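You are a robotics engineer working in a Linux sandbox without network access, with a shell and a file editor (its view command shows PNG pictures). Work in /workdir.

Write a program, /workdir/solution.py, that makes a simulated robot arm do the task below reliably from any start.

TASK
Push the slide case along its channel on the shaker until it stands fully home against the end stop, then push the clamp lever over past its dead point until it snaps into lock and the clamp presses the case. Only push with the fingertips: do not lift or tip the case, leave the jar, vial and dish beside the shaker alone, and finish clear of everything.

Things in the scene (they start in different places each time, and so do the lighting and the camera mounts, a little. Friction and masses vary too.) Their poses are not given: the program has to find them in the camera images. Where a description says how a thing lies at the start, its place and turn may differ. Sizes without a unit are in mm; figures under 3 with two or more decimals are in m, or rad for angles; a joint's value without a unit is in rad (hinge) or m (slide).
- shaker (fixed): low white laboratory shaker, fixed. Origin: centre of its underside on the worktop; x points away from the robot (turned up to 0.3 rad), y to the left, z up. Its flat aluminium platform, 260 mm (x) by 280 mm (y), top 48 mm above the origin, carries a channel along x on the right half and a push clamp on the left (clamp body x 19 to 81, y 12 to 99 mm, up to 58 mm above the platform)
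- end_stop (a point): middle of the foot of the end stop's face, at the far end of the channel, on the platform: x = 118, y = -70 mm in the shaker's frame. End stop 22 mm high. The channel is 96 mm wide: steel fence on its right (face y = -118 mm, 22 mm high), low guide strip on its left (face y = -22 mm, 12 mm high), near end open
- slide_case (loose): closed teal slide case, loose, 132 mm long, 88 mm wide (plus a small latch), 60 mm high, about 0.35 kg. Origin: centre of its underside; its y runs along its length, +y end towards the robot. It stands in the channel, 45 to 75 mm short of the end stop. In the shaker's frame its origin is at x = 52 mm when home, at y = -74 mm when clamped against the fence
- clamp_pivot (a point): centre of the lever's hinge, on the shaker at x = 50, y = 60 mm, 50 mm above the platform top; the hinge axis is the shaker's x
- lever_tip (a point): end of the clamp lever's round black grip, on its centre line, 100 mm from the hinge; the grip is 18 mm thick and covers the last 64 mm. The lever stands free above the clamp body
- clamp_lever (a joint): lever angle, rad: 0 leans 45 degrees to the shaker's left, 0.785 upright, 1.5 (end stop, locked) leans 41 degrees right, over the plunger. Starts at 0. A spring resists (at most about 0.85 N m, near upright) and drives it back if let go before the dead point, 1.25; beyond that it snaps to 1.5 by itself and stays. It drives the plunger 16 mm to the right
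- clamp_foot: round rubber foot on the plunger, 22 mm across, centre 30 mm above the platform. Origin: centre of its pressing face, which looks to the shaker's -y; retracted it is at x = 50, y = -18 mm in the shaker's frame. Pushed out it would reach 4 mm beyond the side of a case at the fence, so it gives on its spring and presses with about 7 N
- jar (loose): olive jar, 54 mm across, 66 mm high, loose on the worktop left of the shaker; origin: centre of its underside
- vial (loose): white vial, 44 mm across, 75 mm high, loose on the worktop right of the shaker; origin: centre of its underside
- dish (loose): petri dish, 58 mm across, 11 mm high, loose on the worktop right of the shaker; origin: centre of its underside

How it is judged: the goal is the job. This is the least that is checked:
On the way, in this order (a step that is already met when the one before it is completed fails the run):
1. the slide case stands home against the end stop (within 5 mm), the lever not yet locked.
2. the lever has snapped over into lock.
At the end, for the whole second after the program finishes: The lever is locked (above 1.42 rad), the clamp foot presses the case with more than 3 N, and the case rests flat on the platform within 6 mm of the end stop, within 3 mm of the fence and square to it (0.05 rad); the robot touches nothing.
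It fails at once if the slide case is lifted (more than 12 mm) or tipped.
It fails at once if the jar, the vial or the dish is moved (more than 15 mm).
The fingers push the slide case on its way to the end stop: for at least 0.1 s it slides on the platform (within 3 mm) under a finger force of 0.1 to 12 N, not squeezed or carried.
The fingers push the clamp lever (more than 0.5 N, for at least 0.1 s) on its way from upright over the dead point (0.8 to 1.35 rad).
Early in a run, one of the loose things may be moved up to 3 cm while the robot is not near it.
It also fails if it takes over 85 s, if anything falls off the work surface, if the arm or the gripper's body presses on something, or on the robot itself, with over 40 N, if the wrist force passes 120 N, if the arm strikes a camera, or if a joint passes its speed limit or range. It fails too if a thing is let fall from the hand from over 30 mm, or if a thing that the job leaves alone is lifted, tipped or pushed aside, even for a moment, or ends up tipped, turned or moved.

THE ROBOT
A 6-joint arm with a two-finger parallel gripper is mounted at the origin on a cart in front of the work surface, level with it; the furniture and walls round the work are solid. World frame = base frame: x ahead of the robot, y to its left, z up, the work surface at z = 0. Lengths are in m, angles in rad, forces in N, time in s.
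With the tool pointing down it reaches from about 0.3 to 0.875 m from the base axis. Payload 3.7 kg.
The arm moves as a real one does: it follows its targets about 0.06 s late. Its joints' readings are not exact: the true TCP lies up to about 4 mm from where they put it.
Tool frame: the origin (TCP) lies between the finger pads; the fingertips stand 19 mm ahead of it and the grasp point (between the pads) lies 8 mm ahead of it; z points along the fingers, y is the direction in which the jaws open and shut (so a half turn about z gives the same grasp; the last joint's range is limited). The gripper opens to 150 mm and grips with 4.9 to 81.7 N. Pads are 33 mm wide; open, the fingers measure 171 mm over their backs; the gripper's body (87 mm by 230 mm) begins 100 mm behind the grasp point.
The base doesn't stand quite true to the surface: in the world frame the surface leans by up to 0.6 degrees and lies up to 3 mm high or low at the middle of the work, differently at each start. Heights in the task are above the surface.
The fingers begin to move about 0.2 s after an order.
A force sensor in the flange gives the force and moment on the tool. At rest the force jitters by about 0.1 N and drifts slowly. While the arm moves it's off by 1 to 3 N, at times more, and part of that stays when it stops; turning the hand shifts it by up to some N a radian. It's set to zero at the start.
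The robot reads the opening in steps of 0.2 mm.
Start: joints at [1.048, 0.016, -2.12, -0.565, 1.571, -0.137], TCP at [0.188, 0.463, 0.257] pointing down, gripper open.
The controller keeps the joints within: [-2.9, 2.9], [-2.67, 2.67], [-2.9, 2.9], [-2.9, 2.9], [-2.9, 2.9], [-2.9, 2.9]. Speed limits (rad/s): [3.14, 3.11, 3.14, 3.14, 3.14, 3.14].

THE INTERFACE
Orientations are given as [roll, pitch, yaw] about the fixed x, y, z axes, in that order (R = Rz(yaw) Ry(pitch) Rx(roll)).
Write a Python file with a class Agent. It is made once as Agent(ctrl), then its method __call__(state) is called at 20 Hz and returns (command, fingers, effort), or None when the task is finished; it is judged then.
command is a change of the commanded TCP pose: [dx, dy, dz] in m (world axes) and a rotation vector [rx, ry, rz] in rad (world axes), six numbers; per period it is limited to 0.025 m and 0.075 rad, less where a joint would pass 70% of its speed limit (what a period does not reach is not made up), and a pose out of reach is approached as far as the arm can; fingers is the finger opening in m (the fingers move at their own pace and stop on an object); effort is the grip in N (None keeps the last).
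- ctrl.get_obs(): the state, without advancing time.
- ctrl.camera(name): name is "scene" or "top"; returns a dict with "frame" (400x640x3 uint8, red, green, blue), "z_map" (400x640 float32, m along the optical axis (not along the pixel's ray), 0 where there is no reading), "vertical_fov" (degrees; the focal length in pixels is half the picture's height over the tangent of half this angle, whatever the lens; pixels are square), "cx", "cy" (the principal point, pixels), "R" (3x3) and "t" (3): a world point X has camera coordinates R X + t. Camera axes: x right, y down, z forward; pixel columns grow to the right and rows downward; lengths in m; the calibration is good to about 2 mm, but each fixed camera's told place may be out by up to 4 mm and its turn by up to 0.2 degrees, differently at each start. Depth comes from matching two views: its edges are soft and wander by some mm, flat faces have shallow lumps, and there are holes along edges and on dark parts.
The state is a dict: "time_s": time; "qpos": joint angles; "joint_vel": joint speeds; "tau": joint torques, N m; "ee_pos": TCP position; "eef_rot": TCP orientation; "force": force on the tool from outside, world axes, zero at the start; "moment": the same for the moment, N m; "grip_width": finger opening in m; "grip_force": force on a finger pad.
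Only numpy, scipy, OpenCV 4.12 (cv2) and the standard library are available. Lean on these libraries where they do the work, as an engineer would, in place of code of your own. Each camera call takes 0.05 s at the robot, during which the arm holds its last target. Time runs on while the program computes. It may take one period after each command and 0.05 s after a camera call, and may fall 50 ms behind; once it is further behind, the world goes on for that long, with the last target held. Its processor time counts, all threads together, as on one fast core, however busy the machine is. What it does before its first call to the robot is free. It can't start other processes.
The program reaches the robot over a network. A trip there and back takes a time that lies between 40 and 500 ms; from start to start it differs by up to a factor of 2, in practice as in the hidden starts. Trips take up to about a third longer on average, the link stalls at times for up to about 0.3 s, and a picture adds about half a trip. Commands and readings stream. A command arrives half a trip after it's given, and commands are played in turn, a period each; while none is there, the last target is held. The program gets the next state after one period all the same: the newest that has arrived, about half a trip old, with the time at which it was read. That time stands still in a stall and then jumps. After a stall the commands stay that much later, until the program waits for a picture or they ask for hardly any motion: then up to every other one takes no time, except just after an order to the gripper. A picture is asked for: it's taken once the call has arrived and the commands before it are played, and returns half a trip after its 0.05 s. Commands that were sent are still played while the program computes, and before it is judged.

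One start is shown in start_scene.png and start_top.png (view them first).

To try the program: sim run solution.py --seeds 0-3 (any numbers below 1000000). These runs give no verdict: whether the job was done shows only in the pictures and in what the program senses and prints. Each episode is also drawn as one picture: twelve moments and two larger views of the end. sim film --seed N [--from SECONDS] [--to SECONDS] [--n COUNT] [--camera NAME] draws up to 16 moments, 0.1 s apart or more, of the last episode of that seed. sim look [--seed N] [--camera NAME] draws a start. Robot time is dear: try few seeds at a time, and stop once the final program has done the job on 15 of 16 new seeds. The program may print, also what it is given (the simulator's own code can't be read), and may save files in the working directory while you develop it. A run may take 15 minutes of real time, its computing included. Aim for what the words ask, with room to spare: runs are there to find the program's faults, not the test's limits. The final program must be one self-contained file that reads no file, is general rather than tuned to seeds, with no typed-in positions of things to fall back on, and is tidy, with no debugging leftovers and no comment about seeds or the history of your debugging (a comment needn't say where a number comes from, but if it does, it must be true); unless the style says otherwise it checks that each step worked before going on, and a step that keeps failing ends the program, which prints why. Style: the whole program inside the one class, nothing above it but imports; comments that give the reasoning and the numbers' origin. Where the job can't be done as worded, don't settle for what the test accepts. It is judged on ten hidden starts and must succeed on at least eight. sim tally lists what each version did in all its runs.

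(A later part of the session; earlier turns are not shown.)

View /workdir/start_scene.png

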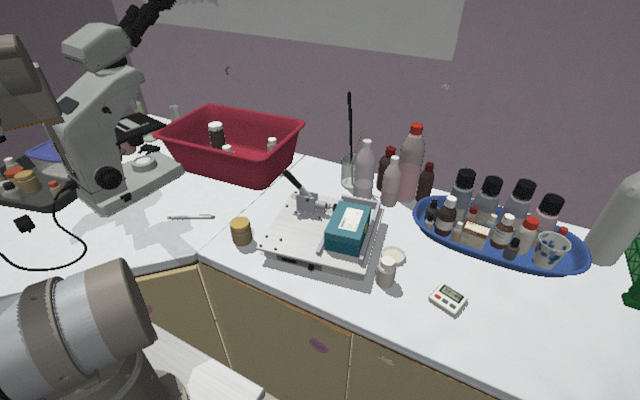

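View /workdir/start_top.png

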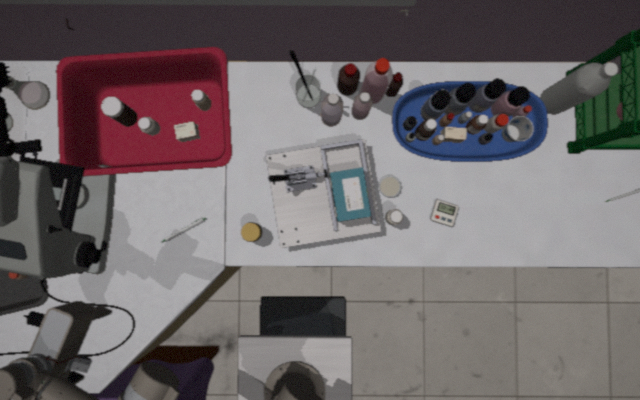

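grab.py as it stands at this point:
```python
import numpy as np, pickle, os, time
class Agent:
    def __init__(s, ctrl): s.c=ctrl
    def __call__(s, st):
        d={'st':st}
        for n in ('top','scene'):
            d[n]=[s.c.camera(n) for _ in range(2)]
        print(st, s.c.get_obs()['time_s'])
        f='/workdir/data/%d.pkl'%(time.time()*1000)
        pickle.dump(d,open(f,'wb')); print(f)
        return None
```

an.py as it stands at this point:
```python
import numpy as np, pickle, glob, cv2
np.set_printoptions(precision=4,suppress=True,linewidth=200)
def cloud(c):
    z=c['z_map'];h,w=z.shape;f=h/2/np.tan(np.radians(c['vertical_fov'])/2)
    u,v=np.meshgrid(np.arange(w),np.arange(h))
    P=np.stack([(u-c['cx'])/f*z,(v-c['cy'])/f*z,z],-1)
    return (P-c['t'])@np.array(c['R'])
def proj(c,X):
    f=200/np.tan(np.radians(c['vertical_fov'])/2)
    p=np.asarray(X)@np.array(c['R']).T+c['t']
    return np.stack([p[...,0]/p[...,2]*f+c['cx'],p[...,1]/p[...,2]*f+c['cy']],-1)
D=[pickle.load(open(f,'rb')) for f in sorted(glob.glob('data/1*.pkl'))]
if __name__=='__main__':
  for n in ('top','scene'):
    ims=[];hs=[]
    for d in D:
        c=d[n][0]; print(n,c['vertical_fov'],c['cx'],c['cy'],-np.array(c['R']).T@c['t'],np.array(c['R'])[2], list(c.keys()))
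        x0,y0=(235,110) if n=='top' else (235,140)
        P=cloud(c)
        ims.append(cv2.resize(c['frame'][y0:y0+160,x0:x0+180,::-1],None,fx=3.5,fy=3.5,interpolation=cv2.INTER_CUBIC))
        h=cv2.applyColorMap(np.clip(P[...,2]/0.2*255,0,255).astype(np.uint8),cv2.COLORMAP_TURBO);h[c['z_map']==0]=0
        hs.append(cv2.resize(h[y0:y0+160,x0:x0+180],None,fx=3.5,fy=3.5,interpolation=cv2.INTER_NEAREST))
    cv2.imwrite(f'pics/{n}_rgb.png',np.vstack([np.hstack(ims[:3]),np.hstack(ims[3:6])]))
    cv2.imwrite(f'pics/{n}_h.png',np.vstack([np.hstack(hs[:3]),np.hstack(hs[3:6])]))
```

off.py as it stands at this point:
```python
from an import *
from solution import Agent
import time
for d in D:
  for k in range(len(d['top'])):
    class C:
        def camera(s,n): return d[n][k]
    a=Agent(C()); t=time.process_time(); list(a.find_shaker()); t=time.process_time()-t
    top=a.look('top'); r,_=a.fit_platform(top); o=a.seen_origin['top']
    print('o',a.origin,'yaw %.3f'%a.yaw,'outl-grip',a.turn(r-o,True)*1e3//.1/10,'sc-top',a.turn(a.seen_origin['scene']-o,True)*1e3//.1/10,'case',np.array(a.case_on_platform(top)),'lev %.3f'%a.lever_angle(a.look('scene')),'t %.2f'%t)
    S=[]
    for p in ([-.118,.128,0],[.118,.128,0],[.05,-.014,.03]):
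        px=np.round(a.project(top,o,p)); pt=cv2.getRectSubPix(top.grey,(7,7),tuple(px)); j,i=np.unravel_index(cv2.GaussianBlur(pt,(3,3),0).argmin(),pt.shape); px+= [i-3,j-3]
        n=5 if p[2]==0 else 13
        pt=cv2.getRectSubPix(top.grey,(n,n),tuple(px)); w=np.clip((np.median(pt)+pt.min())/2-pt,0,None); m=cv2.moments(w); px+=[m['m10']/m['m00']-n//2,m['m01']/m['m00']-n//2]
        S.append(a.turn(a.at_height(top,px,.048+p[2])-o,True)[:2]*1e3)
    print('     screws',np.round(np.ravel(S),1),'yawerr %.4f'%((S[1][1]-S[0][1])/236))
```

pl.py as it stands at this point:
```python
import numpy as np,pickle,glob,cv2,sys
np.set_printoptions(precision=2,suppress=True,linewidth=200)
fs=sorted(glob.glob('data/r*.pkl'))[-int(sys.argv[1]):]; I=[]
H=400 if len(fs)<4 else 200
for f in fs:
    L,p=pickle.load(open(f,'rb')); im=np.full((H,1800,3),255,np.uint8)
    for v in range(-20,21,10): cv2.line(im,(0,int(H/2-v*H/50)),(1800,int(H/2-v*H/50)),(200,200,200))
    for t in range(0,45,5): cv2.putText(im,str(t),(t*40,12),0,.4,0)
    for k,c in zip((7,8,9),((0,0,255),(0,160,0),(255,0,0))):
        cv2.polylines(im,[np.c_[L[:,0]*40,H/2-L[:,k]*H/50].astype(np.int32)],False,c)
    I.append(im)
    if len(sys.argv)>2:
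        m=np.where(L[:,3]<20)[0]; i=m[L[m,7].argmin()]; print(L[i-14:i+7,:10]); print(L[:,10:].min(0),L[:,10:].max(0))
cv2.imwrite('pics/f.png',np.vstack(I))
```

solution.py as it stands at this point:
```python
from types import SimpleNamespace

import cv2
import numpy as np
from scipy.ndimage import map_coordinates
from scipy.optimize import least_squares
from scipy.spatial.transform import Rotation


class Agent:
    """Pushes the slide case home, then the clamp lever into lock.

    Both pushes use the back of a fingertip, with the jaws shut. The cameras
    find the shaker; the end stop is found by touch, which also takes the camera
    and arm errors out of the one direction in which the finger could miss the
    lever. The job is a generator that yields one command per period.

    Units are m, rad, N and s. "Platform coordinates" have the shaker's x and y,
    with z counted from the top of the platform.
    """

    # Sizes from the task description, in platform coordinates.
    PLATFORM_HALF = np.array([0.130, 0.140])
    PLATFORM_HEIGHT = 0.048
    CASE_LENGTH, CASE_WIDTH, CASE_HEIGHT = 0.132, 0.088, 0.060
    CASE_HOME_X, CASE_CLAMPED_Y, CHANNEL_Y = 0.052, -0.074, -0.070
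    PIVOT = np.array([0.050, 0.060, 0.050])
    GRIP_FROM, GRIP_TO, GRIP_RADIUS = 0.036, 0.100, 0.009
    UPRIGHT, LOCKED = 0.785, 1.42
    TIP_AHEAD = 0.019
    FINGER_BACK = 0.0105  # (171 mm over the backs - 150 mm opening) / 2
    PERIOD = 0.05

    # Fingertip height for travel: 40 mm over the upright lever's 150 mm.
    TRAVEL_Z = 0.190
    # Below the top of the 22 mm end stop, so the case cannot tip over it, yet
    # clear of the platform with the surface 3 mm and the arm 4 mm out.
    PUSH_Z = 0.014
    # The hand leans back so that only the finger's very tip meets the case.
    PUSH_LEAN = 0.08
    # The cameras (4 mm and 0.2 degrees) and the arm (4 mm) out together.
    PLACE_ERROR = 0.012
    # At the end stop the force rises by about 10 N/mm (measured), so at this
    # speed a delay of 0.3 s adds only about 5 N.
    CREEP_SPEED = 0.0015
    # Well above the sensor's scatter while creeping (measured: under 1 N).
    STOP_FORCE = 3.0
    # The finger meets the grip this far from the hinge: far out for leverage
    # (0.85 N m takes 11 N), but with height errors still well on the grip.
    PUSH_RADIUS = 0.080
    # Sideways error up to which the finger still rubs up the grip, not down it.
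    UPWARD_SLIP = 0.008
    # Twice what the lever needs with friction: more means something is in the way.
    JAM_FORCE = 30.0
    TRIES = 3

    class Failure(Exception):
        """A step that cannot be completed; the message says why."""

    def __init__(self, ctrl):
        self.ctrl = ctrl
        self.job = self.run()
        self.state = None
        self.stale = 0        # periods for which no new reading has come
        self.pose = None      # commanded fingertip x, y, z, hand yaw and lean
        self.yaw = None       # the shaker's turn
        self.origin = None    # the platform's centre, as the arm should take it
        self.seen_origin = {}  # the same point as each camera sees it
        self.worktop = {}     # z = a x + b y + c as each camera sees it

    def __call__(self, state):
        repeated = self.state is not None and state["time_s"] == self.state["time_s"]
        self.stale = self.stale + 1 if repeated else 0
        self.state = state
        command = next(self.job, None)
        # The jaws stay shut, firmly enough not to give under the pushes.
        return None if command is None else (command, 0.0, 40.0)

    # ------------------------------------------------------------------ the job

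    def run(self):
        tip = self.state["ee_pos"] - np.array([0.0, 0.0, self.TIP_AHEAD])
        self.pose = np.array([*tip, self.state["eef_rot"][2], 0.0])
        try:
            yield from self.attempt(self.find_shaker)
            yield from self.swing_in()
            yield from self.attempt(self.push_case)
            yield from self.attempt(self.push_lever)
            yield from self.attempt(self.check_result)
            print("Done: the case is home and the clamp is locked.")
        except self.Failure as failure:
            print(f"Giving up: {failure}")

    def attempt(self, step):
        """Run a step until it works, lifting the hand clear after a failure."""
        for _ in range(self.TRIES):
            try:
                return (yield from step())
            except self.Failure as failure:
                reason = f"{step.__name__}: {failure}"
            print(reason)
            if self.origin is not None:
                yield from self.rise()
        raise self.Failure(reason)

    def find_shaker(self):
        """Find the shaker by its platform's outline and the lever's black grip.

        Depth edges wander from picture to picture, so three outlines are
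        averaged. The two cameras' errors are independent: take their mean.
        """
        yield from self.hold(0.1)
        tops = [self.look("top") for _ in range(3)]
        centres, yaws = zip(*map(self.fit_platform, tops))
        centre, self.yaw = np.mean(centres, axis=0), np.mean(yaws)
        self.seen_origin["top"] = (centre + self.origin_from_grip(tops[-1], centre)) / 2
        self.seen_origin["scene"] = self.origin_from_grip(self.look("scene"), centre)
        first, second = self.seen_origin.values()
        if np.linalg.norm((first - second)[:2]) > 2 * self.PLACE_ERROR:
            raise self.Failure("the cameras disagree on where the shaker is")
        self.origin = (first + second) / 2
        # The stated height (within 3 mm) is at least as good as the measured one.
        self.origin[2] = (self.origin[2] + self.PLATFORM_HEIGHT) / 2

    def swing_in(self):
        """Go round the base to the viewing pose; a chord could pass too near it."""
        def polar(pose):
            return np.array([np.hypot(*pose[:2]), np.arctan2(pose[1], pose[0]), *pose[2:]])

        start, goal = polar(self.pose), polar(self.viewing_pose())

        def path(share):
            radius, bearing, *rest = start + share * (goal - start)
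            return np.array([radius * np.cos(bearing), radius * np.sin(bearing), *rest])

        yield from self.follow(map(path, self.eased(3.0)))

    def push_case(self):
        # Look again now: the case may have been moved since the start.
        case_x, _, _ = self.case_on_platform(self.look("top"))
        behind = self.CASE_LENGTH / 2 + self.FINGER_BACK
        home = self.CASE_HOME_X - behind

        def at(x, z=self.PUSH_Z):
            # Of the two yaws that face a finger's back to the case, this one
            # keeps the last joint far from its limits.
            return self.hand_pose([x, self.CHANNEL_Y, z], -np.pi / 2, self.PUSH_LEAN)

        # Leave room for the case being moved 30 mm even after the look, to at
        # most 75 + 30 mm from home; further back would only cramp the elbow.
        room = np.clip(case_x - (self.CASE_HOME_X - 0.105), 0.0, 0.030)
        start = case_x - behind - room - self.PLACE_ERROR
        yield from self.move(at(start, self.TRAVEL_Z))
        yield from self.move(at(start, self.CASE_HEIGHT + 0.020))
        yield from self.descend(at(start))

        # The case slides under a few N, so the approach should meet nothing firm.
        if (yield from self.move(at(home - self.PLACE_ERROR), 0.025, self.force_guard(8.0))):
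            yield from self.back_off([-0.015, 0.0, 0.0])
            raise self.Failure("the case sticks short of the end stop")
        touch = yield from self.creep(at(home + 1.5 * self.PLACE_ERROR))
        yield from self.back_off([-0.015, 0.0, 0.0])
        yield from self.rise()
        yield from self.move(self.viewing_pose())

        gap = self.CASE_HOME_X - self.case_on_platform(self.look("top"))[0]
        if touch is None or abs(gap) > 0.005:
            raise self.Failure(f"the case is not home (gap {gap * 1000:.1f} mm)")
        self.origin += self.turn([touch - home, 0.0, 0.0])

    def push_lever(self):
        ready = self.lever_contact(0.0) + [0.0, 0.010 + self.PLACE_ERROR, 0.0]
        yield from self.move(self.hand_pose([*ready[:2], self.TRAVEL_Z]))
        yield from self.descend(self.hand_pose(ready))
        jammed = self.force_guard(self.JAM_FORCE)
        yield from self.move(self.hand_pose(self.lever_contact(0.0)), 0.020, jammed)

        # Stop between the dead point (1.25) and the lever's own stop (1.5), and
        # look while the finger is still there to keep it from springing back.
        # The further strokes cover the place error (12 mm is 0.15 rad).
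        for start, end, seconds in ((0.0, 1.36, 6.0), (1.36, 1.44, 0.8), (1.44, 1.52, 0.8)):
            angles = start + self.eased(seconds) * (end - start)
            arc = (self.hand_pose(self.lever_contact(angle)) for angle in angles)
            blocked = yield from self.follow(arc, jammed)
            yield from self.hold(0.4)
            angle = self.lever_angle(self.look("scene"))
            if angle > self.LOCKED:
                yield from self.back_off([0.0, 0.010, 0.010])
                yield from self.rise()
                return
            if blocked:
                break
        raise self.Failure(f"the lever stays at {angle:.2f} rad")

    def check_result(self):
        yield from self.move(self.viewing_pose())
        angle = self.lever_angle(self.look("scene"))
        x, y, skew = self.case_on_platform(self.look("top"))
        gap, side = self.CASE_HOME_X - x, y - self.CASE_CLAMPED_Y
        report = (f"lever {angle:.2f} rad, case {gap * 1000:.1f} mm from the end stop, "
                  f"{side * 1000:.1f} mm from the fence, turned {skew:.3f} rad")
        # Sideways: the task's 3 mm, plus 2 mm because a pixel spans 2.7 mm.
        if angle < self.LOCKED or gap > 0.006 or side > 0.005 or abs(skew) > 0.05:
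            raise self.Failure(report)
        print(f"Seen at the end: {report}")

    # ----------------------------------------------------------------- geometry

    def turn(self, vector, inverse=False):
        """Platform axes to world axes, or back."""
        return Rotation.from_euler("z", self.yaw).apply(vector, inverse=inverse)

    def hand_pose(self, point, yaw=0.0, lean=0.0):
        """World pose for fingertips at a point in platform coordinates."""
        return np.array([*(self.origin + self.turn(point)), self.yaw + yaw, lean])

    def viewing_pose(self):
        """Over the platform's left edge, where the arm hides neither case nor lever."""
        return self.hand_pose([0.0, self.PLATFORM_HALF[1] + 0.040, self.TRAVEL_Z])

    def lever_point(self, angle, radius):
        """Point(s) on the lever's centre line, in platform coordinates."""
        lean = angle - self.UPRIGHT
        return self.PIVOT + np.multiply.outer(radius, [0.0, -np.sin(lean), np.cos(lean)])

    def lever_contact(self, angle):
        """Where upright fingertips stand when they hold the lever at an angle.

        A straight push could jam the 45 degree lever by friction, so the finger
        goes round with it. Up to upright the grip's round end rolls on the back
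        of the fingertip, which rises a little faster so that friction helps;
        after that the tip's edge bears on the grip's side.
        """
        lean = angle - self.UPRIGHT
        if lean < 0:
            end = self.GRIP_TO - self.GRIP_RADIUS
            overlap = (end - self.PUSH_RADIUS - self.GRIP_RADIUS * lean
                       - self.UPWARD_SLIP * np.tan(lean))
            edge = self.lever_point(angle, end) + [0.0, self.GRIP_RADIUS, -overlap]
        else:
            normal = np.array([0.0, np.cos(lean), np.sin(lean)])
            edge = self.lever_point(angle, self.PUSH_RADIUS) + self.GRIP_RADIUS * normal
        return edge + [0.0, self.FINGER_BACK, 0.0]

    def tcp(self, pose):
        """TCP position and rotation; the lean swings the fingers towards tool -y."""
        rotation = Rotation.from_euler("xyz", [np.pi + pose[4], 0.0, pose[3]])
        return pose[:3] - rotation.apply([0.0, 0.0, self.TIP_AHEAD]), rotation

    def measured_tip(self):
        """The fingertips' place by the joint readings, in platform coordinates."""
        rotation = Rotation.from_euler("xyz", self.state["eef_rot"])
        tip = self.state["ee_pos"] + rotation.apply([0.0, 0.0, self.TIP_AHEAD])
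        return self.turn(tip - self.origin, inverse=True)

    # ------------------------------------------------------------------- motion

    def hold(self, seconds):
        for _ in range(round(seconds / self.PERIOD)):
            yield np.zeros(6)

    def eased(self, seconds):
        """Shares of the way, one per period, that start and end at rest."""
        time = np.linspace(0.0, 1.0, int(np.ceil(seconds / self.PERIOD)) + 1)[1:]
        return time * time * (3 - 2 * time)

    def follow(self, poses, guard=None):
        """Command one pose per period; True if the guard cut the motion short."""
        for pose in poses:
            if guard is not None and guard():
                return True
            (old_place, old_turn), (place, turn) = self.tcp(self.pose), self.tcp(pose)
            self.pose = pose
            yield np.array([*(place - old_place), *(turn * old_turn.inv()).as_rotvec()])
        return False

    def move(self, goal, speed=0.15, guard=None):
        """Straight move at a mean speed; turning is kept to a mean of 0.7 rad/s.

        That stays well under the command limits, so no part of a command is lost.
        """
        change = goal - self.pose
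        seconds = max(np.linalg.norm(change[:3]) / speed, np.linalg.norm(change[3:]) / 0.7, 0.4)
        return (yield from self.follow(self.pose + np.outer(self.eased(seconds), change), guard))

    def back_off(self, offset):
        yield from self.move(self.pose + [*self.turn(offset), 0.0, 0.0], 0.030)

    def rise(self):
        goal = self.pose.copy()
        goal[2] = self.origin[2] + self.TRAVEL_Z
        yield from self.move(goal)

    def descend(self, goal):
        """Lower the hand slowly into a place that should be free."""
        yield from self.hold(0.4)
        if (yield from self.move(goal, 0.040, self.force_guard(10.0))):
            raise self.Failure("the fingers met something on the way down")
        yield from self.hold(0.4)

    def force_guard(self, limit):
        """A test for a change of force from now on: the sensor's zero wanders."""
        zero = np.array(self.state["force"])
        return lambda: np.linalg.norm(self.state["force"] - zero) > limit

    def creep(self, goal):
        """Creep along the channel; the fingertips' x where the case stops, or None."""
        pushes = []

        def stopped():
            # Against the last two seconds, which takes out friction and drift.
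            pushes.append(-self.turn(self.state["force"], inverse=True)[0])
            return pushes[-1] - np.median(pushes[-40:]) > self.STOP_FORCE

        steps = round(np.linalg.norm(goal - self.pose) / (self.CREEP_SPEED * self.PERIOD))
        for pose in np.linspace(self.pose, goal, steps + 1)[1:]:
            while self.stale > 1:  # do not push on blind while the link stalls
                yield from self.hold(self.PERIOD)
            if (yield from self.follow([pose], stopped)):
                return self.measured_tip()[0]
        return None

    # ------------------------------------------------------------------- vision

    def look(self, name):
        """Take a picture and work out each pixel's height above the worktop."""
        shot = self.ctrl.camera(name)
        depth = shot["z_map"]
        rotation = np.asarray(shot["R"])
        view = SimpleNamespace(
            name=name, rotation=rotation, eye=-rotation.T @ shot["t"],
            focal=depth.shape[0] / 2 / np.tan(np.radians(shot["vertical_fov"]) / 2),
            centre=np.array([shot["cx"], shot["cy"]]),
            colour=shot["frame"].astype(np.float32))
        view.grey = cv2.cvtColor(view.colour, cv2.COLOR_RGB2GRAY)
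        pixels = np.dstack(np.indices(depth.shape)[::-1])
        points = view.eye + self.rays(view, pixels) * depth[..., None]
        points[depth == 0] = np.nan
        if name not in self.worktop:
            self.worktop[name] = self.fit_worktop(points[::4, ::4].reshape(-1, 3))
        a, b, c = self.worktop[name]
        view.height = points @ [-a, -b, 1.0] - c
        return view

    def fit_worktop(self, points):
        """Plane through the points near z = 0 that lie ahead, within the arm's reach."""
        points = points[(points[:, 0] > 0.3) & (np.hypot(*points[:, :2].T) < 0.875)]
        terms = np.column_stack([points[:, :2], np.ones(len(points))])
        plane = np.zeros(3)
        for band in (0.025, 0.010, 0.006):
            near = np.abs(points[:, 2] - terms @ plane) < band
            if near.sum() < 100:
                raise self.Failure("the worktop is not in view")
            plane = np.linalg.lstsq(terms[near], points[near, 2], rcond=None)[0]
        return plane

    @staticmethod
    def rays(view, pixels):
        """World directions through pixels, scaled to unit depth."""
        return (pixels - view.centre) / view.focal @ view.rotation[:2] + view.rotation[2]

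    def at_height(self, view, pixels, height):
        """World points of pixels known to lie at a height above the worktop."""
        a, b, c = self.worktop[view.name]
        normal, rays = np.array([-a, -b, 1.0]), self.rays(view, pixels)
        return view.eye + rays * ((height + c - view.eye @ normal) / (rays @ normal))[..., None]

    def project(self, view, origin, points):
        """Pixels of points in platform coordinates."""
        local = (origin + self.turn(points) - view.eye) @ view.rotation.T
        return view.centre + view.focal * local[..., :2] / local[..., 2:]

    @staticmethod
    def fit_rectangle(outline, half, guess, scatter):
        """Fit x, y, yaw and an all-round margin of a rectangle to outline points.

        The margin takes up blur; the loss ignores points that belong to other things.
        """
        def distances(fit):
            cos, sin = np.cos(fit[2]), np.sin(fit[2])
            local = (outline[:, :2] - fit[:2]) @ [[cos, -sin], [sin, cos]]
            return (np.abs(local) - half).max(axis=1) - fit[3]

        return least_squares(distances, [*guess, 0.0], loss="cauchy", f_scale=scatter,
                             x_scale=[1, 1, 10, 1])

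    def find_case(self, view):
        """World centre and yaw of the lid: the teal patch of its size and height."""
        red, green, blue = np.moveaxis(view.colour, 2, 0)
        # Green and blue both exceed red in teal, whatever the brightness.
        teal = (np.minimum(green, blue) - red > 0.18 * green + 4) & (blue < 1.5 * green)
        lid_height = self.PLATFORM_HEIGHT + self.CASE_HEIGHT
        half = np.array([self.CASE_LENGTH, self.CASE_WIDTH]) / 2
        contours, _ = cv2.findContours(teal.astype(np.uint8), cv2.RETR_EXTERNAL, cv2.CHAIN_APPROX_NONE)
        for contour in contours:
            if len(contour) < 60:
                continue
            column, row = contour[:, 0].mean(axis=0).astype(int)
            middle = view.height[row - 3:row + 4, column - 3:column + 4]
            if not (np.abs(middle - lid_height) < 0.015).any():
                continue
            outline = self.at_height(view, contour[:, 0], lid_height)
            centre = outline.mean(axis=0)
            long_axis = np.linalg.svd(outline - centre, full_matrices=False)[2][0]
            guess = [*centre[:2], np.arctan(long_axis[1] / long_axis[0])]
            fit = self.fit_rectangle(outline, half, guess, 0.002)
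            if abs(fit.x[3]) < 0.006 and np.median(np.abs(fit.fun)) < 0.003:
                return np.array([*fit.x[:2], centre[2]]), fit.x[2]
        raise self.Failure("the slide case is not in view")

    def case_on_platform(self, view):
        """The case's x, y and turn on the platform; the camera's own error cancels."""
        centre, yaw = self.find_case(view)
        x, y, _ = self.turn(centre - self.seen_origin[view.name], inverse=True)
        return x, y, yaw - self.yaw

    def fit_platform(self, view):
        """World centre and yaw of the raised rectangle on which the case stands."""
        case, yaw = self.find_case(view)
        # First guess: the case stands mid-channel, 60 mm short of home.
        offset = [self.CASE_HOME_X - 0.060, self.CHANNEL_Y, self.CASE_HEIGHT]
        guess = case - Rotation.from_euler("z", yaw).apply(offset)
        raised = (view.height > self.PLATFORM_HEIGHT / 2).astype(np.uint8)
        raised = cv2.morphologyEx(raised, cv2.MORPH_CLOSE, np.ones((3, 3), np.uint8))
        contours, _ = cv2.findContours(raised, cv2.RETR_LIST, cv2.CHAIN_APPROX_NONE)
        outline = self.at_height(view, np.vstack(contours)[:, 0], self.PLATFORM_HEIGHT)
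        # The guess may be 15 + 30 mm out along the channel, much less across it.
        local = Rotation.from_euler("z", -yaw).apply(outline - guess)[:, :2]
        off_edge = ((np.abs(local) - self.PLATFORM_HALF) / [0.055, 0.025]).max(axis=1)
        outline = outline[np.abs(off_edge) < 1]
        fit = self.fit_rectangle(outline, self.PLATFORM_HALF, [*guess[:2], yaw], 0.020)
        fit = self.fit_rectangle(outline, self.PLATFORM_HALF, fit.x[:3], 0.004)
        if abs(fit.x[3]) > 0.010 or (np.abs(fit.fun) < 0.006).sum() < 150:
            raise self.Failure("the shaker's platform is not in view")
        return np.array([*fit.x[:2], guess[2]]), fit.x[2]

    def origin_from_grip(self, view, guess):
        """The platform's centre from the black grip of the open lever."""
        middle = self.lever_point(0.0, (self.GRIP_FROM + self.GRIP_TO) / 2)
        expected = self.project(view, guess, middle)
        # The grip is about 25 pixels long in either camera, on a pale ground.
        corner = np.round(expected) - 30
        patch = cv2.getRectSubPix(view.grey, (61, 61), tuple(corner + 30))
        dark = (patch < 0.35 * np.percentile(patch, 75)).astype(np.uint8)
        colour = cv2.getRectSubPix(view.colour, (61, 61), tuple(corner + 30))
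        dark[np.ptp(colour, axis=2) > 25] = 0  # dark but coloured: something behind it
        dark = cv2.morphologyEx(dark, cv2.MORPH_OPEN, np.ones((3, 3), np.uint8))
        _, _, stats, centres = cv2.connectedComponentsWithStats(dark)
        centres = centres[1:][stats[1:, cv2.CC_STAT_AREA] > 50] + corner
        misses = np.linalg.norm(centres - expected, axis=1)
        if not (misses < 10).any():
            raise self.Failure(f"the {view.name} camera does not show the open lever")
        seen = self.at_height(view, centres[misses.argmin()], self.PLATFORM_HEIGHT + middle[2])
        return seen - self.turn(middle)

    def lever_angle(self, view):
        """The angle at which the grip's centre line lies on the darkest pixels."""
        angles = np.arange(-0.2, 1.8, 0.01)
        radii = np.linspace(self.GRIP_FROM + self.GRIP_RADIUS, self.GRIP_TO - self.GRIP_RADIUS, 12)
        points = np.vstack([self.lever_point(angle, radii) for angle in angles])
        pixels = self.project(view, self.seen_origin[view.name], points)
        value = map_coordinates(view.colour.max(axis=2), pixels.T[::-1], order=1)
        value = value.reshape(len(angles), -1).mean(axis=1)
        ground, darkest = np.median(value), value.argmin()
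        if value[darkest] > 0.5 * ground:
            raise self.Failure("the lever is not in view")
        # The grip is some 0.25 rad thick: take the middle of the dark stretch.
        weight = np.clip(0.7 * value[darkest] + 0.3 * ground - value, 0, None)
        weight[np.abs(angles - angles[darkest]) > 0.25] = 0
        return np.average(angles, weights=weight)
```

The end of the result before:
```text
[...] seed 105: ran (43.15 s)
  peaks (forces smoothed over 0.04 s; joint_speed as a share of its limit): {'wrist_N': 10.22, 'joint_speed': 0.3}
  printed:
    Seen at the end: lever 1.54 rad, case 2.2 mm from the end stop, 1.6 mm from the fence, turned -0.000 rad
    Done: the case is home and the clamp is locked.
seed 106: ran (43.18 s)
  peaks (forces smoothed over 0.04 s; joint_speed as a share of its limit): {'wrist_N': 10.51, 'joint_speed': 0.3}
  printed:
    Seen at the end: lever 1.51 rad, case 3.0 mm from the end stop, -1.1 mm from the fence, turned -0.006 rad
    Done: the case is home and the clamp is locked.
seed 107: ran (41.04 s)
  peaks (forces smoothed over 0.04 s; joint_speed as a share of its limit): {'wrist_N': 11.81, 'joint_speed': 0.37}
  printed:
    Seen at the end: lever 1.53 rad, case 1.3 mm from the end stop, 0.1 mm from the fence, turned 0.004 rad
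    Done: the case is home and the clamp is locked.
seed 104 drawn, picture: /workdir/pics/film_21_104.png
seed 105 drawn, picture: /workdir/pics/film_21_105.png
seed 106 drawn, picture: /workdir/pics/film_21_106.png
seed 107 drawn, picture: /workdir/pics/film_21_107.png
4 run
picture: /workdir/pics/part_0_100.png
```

```bash
cd /workdir; sed -i 's/range(2)/range(3)/' grab.py; sim run grab.py --seeds 100 | grep pkl;  sim run grab.py --seeds 104 | grep pkl; python3 -c "
from an import *
R=[]
for d in D[-2:]:
    c=d['top'][0];P=cloud(c);x0,y0=225,110
    h=cv2.applyColorMap(np.clip(P[...,2]/0.2*255,0,255).astype(np.uint8),cv2.COLORMAP_TURBO);h[c['z_map']==0]=0
    R.append(np.hstack([cv2.resize(i,None,fx=3.5,fy=3.5,interpolation=cv2.INTER_NEAREST) for i in (c['frame'][y0:y0+160,x0:x0+180,::-1],h[y0:y0+160,x0:x0+180],d['scene'][0]['frame'][140:300,235:415,::-1])]))
cv2.imwrite('pics/g.png',np.vstack(R))"
```

View /workdir/pics/g.png

```text
    /workdir/data/1799216576948.pkl
    /workdir/data/1799216586712.pkl
```

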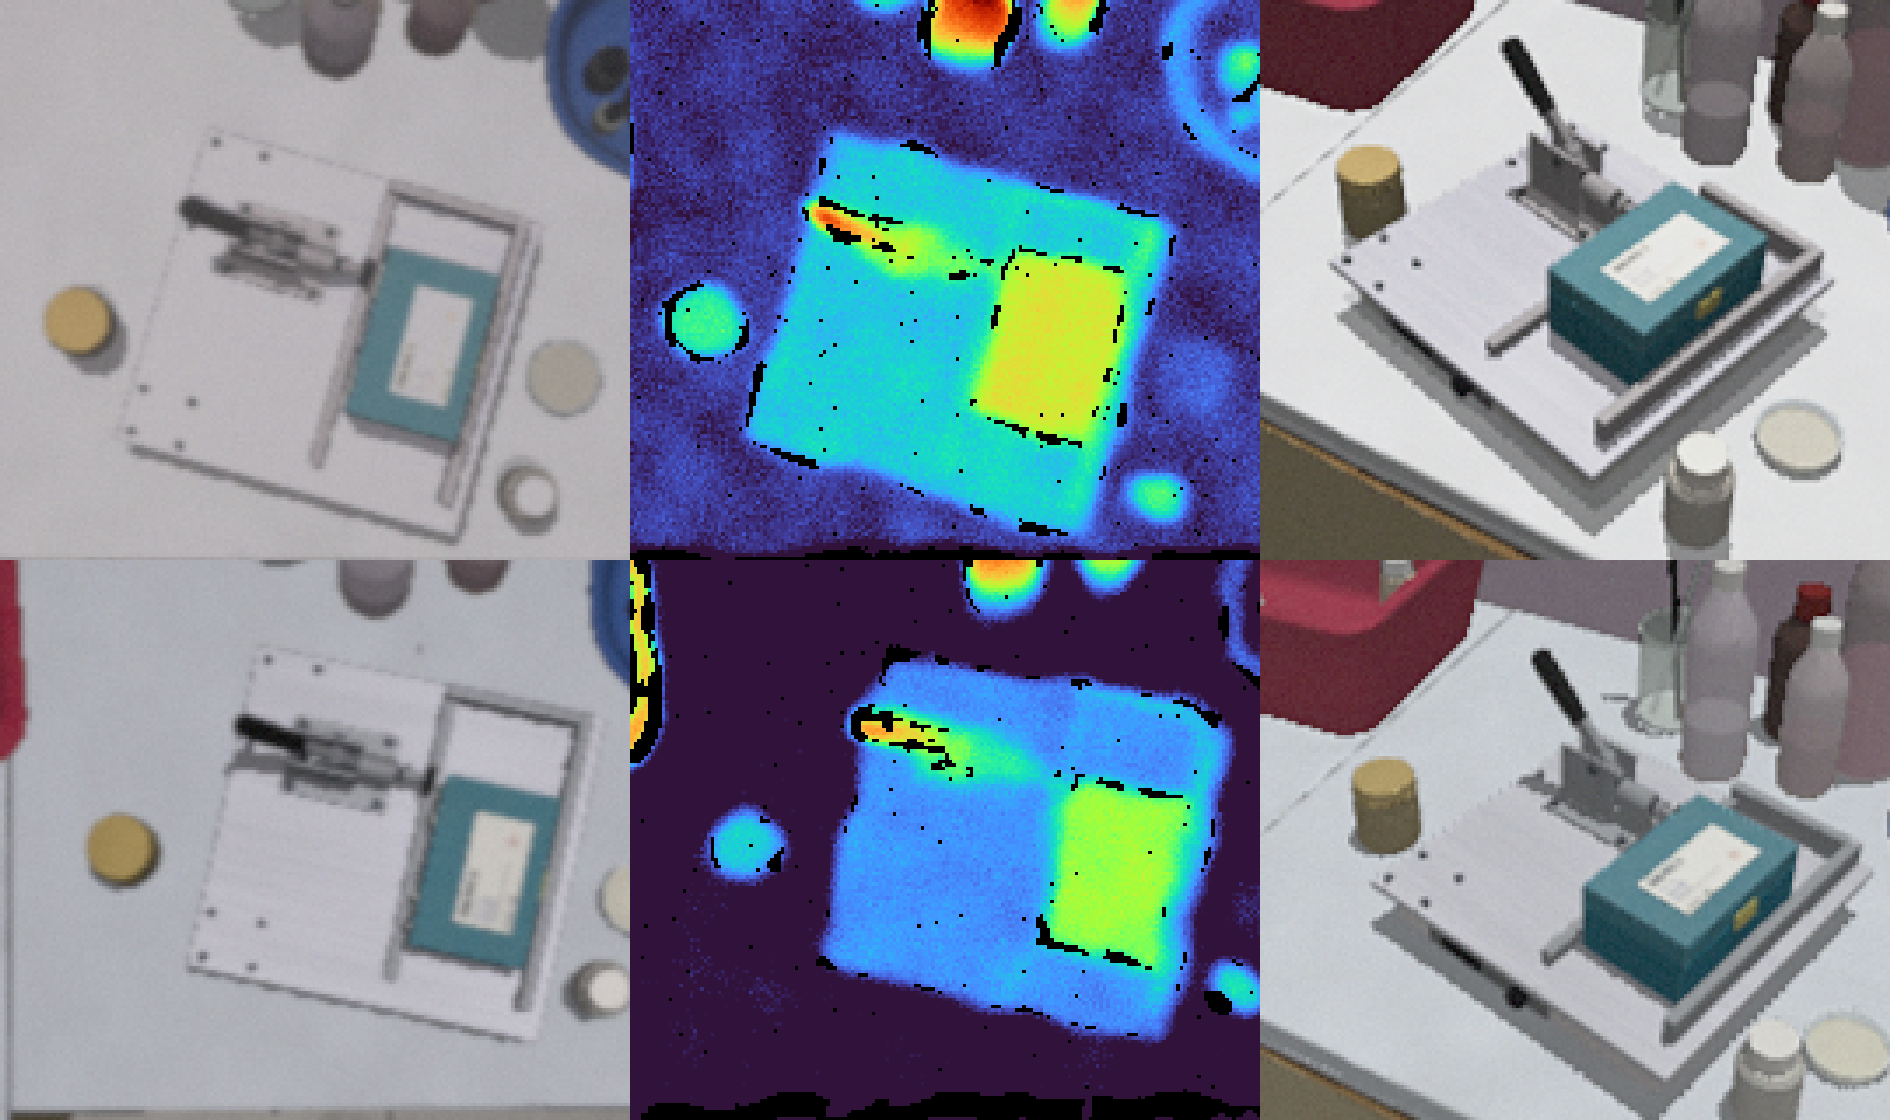

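```bash
cd /workdir; cat > scr.py <<'E'
from an import *
from solution import Agent
A=[]
for d in D[:6]:
  for k in range(2):
    class C:
        def camera(s,n): return d[n][k]
    a=Agent(C()); list(a.find_shaker()); top=a.look('top'); o=a.seen_origin['top'];S=[]
    for p in ([-.12,.13,0],[.12,.13,0],[-.12,.09,0],[.12,.09,0],[-.085,.13,0],[-.085,.09,0]):
        px=np.round(a.project(top,o,p)); pt=cv2.getRectSubPix(top.grey,(5,5),tuple(px)); j,i=np.unravel_index(pt.argmin(),pt.shape); px+= [i-2,j-2]
        pt=cv2.getRectSubPix(top.grey,(5,5),tuple(px)); w=np.clip((np.median(pt)*2+pt.min())/3-pt,0,None); m=cv2.moments(w); px+=[m['m10']/m['m00']-2,m['m01']/m['m00']-2]
        S.append(a.turn(a.at_height(top,px,.048)-o,True)[:2]*1e3)
    A.append(S)
print(np.mean(A,0),np.std(A,0))
E
python3 scr.py; grep -n "origin_from_grip\|def " solution.py
```

```text
[[-119.1534  130.8185]
 [ 119.901   130.4611]
 [-119.2751   90.9703]
 [ 120.0979   90.3536]
 [ -84.3746  130.7381]
 [ -84.5807   90.834 ]] [[0.764  0.8792]
 [0.6373 0.8749]
 [0.7662 0.7581]
 [0.6334 0.9929]
 [0.9073 0.8566]
 [0.7669 0.7566]]
60:    def __init__(self, ctrl):
71:    def __call__(self, state):
81:    def run(self):
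94:    def attempt(self, step):
106:    def find_shaker(self):
116:        self.seen_origin["top"] = (centre + self.origin_from_grip(tops[-1], centre)) / 2
117:        self.seen_origin["scene"] = self.origin_from_grip(self.look("scene"), centre)
125:    def swing_in(self):
127:        def polar(pose):
132:        def path(share):
138:    def push_case(self):
144:        def at(x, z=self.PUSH_Z):
171:    def push_lever(self):
195:    def check_result(self):
209:    def turn(self, vector, inverse=False):
213:    def hand_pose(self, point, yaw=0.0, lean=0.0):
217:    def viewing_pose(self):
221:    def lever_point(self, angle, radius):
226:    def lever_contact(self, angle):
245:    def tcp(self, pose):
250:    def measured_tip(self):
258:    def hold(self, seconds):
262:    def eased(self, seconds):
267:    def follow(self, poses, guard=None):
277:    def move(self, goal, speed=0.15, guard=None):
286:    def back_off(self, offset):
289:    def rise(self):
294:    def descend(self, goal):
301:    def force_guard(self, limit):
306:    def creep(self, goal):
310:        def stopped():
325:    def look(self, name):
345:    def fit_worktop(self, points):
358:    def rays(view, pixels):
362:    def at_height(self, view, pixels, height):
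368:    def project(self, view, origin, points):
374:    def fit_rectangle(outline, half, guess, scatter):
379:        def distances(fit):
387:    def find_case(self, view):
411:    def case_on_platform(self, view):
417:    def fit_platform(self, view):
437:    def origin_from_grip(self, view, guess):
456:    def lever_angle(self, view):
```

```bash
cd /workdir; python3 - <<'E'
s=open('solution.py').read()
def r(a,b):
    global s
    assert s.count(a)==1,a
    s=s.replace(a,b)
def span(a,b,new):
    global s
    i=s.index(a); j=s.index(b,i); s=s[:i]+new+s[j:]
r('''    # Fingertip height for travel''','''    # The platform's six dark screws, measured in the top camera's pictures. The
    # first four are at the near end, where the clamp hides them from neither camera.
    SCREWS = np.array([[x, y, 0.0] for x in (-0.120, -0.085, 0.120) for y in (0.090, 0.130)])

    # Fingertip height for travel''')
span('''        """Find the shaker by''','        first, second =','''        """Find the shaker roughly by its platform's outline, then by its screws.

        Depth edges wander by several mm, marks in the colour picture do not.
        The two cameras' errors are independent: take their mean.
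        """
        yield from self.hold(0.1)
        top, scene = self.look("top"), self.look("scene")
        centre, yaw = self.fit_platform(top)
        centre, self.yaw = self.fit_screws(top, self.SCREWS, centre, yaw, 0.08)
        self.seen_origin["top"] = centre
        self.seen_origin["scene"], _ = self.fit_screws(scene, self.SCREWS[:4], centre, self.yaw, 0.0)
''')
span('    def project(','    @staticmethod\n    def fit_rectangle','''    @staticmethod
    def sample(view, image, points):
        """An image's values at the places where world points appear."""
        local = (points - view.eye) @ view.rotation.T
        pixels = view.centre + view.focal * local[..., :2] / local[..., 2:]
        return map_coordinates(image, [pixels[..., 1], pixels[..., 0]], order=1)

''')
span('        # Green and blue both exceed','        for contour in contours:','''        lid_height = self.PLATFORM_HEIGHT + self.CASE_HEIGHT
        half = np.array([self.CASE_LENGTH, self.CASE_WIDTH]) / 2
        # Green and blue both exceed red in teal. By how much depends on haze and
        # on the light's tint, so there are other thresholds to fall back on.
        tealness = (np.minimum(green, blue) - red) / (green + 20) * (blue < 1.5 * green)
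        contours = []
        for threshold in (0.18, 0.12, 0.06, 0.26):
            teal = (tealness > threshold).astype(np.uint8)
            contours += cv2.findContours(teal, cv2.RETR_EXTERNAL, cv2.CHAIN_APPROX_NONE)[0]
''')
span('    def origin_from_grip','    def lever_angle','''    def fit_screws(self, view, screws, centre, yaw, yaw_range):
        """Shift and turn the platform until its screws lie on dark spots."""
        # The lesser curvature of the brightness is high on a spot but not on an
        # edge or a line, and needs no threshold that light or haze could upset.
        smooth = cv2.GaussianBlur(view.colour.mean(axis=2), (0, 0), 1.0)
        xx, xy, yy = (cv2.Sobel(smooth, -1, 2 - order, order) for order in range(3))
        # The root keeps one strong spot from outweighing the whole pattern.
        spots = np.sqrt(np.clip((xx + yy) / 2 - np.hypot((xx - yy) / 2, xy), 0, None))
        steps = np.linspace(-1.0, 1.0, 25)
        grid = np.array([[x, y, 0.0] for x in steps for y in steps])
        for zoom in (1.0, 0.15):
            centres = centre + grid * zoom * 2 * self.PLACE_ERROR
            yaws = np.unique(yaw + steps[::2] * zoom * yaw_range)
            turned = np.array([Rotation.from_euler("z", each).apply(screws) for each in yaws])
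            scores = self.sample(view, spots, centres[:, None, None] + turned).mean(axis=2)
            place, turn = np.unravel_index(scores.argmax(), scores.shape)
            centre, yaw = centres[place], yaws[turn]
        if scores.max() < 4 * spots.mean():
            raise self.Failure(f"the {view.name} camera does not show the platform's screws")
        return centre, yaw

''')
span('        pixels = self.project(view, self.seen','        value = value.reshape','''        points = self.seen_origin[view.name] + self.turn(points)
        value = self.sample(view, view.colour.max(axis=2), points)
''')
r("value[darkest] > 0.5 * ground","value[darkest] > 0.75 * ground")
r("        view.grey = cv2.cvtColor(view.colour, cv2.COLOR_RGB2GRAY)\n","")
open('solution.py','w').write(s)
E
cat > off.py <<'E'
from an import *
import time,sys
src=open('solution.py').read().replace("        if scores.max() < 4","        print('%.1f'%(scores.max()/spots.mean()),end=' ')\n        if scores.max() < 4")
exec(src)
R=[]
for f in sorted(glob.glob('data/r*.pkl')):
    p=pickle.load(open(f,'rb'))[1]; R.append({n:[c for m,_,c in p if m==n] for n in ('top','scene')})
rng=np.random.default_rng(0)
for haze in (0,.45):
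 print('haze',haze)
 for d in D+R:
    class C:
        k=0
        def camera(s,n):
            c=dict(d[n][s.k])
            if haze: c['frame']=np.clip(cv2.GaussianBlur(c['frame'],(0,0),.7)*(1-haze)+haze*np.array([185,178,170])+rng.normal(0,3,(400,640,3)),0,255).astype(np.uint8)
            return c
    c=C();a=Agent(c)
    try:
        t=time.process_time(); list(a.find_shaker()); t=time.process_time()-t
        r,y=a.fit_platform(a.look('top')); o=a.seen_origin['top']; c.k=-1
        print('yaw %.3f %.3f'%(a.yaw,y-a.yaw),'outl',np.round(a.turn(r-o,True)[:2]*1e3,1),'sc-top',np.round(a.turn(a.seen_origin['scene']-o,True)*1e3,1),'case',np.array(a.case_on_platform(a.look('top'))),'lev %.3f'%a.lever_angle(a.look('scene')),'t %.2f'%t)
    except a.Failure as e: print(e)
E
python3 off.py
```

```text
haze 0
27.2 38.9 yaw 0.263 0.011 outl [ 1.6 -0.4] sc-top [ 2.8 -6.   0. ] case [-0.0127 -0.07    0.0025] lev -0.014 t 0.15
29.2 38.7 yaw 0.050 0.000 outl [-0.2  2.6] sc-top [-8.7 -2.8  0. ] case [-0.0206 -0.0682 -0.0168] lev -0.070 t 0.08
28.9 38.2 yaw -0.247 0.007 outl [0.9 2.3] sc-top [-3.5  3.2  0. ] case [-0.0054 -0.0702 -0.0155] lev 0.013 t 0.08
31.2 36.1 yaw -0.288 0.003 outl [-2.   2.6] sc-top [-3.  -1.8  0. ] case [-0.0009 -0.0693  0.0049] lev 0.005 t 0.10
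29.0 37.6 yaw -0.255 0.002 outl [-1.1 -1.5] sc-top [-0.4 -2.2  0. ] case [-0.0051 -0.0705 -0.0099] lev -0.024 t 0.11
27.9 43.7 yaw -0.131 0.009 outl [-0.4  0.9] sc-top [4.  2.8 0. ] case [-0.0215 -0.0692 -0.0158] lev -0.009 t 0.11
28.8 36.0 yaw -0.271 -0.002 outl [-1.   1.5] sc-top [-1.5 -2.2  0. ] case [ 0.0051 -0.068   0.0085] lev -0.054 t 0.10
31.5 37.3 yaw -0.226 0.025 outl [ 1.6 -0.6] sc-top [9.  6.8 0. ] case [-0.0123 -0.0699 -0.0024] lev 0.017 t 0.11
31.3 36.2 yaw -0.288 0.001 outl [-2.5  2.2] sc-top [-2.5 -1.7  0. ] case [ 0.0491 -0.0749 -0.0004] lev 1.536 t 0.11
27.3 39.0 yaw 0.262 0.004 outl [1.3 0.3] sc-top [ 2.8 -6.   0. ] case [ 0.0525 -0.0726  0.0054] lev 1.510 t 0.10
27.3 39.0 yaw 0.262 0.004 outl [1.3 0.3] sc-top [ 2.8 -6.   0. ] case [ 0.0525 -0.0724  0.0084] lev 1.509 t 0.10
29.4 38.6 yaw 0.049 0.004 outl [0.1 2.3] sc-top [-8.8 -3.1  0. ] case [ 0.0497 -0.0709  0.0061] lev 1.499 t 0.10
28.9 37.9 yaw -0.253 0.003 outl [-1.2  1.1] sc-top [-0.2 -1.5  0. ] case [ 0.0502 -0.073  -0.0032] lev 1.500 t 0.11
29.0 38.0 yaw -0.248 -0.002 outl [0.9 2.3] sc-top [-3.6  2.9  0. ] case [ 0.0511 -0.0745  0.0027] lev 1.520 t 0.11
haze 0.45
19.3 27.8 yaw 0.268 0.006 outl [1.  0.3] sc-top [ 2.9 -4.6  0. ] case [-0.0137 -0.0691 -0.0038] lev -0.007 t 0.16
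20.7 26.9 yaw 0.050 0.000 outl [-0.5  2.7] sc-top [-9. -3.  0.] case [-0.0207 -0.0681 -0.0068] lev -0.076 t 0.13
20.7 25.1 yaw -0.249 0.010 outl [1.1 2.4] sc-top [-3.4  2.9  0. ] case [-0.005  -0.0697 -0.0079] lev 0.010 t 0.13
21.8 23.3 yaw -0.286 0.001 outl [-2.   2.6] sc-top [-2.5 -1.7  0. ] case [-0.0005 -0.0691 -0.0008] lev 0.008 t 0.11
21.2 23.9 yaw -0.257 0.004 outl [-0.7 -1.7] sc-top [ 0.  -2.4  0. ] case [-0.0043 -0.0706 -0.0147] lev -0.025 t 0.11
20.0 31.0 yaw -0.131 0.009 outl [-0.4  0.8] sc-top [4.  2.8 0. ] case [-0.0218 -0.0696 -0.0119] lev -0.010 t 0.11
19.6 23.7 the slide case is not in view
21.0 26.0 yaw -0.224 0.023 outl [ 1.6 -0.6] sc-top [9.3 6.8 0. ] case [-0.0122 -0.0703 -0.0055] lev 0.019 t 0.11
21.8 23.1 yaw -0.288 0.001 outl [-2.5  2.2] sc-top [-2.5 -1.7  0. ] case [ 0.0497 -0.0746 -0.0027] lev 1.536 t 0.10
19.3 28.3 yaw 0.272 -0.006 outl [ 0.1 -0.9] sc-top [ 2.8 -6.1  0. ] case [ 0.0508 -0.0745  0.0005] lev 1.530 t 0.10
19.0 28.1 yaw 0.269 -0.003 outl [ 0.4 -0.7] sc-top [ 3.4 -5.9  0. ] case [ 0.0515 -0.0741 -0.0035] lev 1.530 t 0.10
20.5 26.8 yaw 0.049 0.004 outl [-0.2  2.3] sc-top [-9. -3.  0.] case [ 0.0493 -0.0708 -0.002 ] lev 1.498 t 0.10
20.5 24.8 yaw -0.257 0.007 outl [-0.5  0.7] sc-top [ 0.  -2.4  0. ] case [ 0.0514 -0.0732  0.0041] lev 1.494 t 0.10
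21.1 25.1 the slide case is not in view
```

```bash
cd /workdir; python3 - <<'E'
s=open('solution.py').read()
a='''        steps = np.linspace(-1.0, 1.0, 25)
'''
assert s.count(a)==1
s=s.replace(a,'''        level = self.worktop[view.name] @ [*centre[:2], 1.0] + self.PLATFORM_HEIGHT
        centre = np.array([*centre[:2], level])
'''+a)
open('solution.py','w').write(s)
from an import *
exec(s.replace("            if abs(fit.x[3]) < 0.006 and","            print(len(contour),np.array(guess),fit.x,np.median(abs(fit.fun)),fit.nfev)\n            if abs(fit.x[3]) < 0.006 and"))
rng=np.random.default_rng(0);I=[]
for c0 in (D[6]['top'][0],pickle.load(open(sorted(glob.glob('data/r*.pkl'))[-1],'rb'))[1][0][2],pickle.load(open(sorted(glob.glob('data/r*.pkl'))[-1],'rb'))[1][-1][2]):
  for k in range(3):
    c=dict(c0);c['frame']=np.clip(cv2.GaussianBlur(c['frame'],(0,0),.7)*.55+.45*np.array([185,178,170])+rng.normal(0,3,(400,640,3)),0,255).astype(np.uint8)
    class C:
        def camera(s,n): return c
    a=Agent(C())
    try: print(a.find_case(a.look('top')))
    except a.Failure as e: print(e)
  r,g,b=np.moveaxis(c['frame'].astype(float),2,0);t=(np.minimum(g,b)-r)/(g+20)
  I.append(np.hstack([(t>h)[130:250,300:400]*255 for h in (.18,.12,.06)]).astype(np.uint8))
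cv2.imwrite('pics/g.png',cv2.resize(np.vstack(I),None,fx=3,fy=3,interpolation=0))
E
```

View /workdir/pics/g.png

```text
197 [ 0.5204 -0.1688 -0.2315] [ 0.5187 -0.1685 -0.2645 -0.0057] 0.0016625171768643128 11
(array([ 0.5187, -0.1685,  0.1183]), np.float64(-0.2644702090054204))
255 [ 0.5201 -0.1551 -0.0453] [ 0.5188 -0.1682 -0.2631 -0.0073] 0.0037369645042296786 17
the slide case is not in view
339 [ 0.5197 -0.1714 -0.2188] [ 0.5196 -0.1682 -0.2582 -0.0066] 0.0032414613489990095 14
the slide case is not in view
160 [ 0.5413 -0.1789 -0.3049] [ 0.5414 -0.1794 -0.2596 -0.0028] 0.0010378717534944987 9
(array([ 0.5414, -0.1794,  0.1051]), np.float64(-0.2596281917559803))
170 [ 0.542  -0.1787 -0.2895] [ 0.5413 -0.1789 -0.2592 -0.0027] 0.0010178012733086522 9
(array([ 0.5413, -0.1789,  0.1051]), np.float64(-0.2592090198865619))
165 [ 0.5396 -0.178  -0.2929] [ 0.5415 -0.1793 -0.2658 -0.003 ] 0.0010753889684653683 8
(array([ 0.5415, -0.1793,  0.1051]), np.float64(-0.26577168560224446))
74 [ 0.5414 -0.2008  1.5173] [ 0.5385 -0.1975  1.4203 -0.0352] 0.0021747697427381765 13
131 [ 0.6346 -0.2079  1.382 ] [ 0.6362 -0.2082  1.3287 -0.024 ] 0.00250821874533258 21
the slide case is not in view
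87 [ 0.5416 -0.1947  1.5141] [ 0.5399 -0.1923  1.3898 -0.0348] 0.0020538074349254754 27
72 [ 0.5772 -0.1605 -0.1515] [ 0.5886 -0.1638 -0.2168 -0.0386] 0.0021742201844895254 17
123 [ 0.6352 -0.2097  1.2676] [ 0.6359 -0.2074  1.355  -0.0236] 0.0025786436962384474 19
the slide case is not in view
166 [ 0.5631 -0.1774  0.7313] [ 0.559  -0.1897  0.5915 -0.0225] 0.004377369905016656 20
142 [ 0.6325 -0.2064  1.4605] [ 0.6359 -0.2081  1.3675 -0.0231] 0.003164748838166906 20
the slide case is not in view
```

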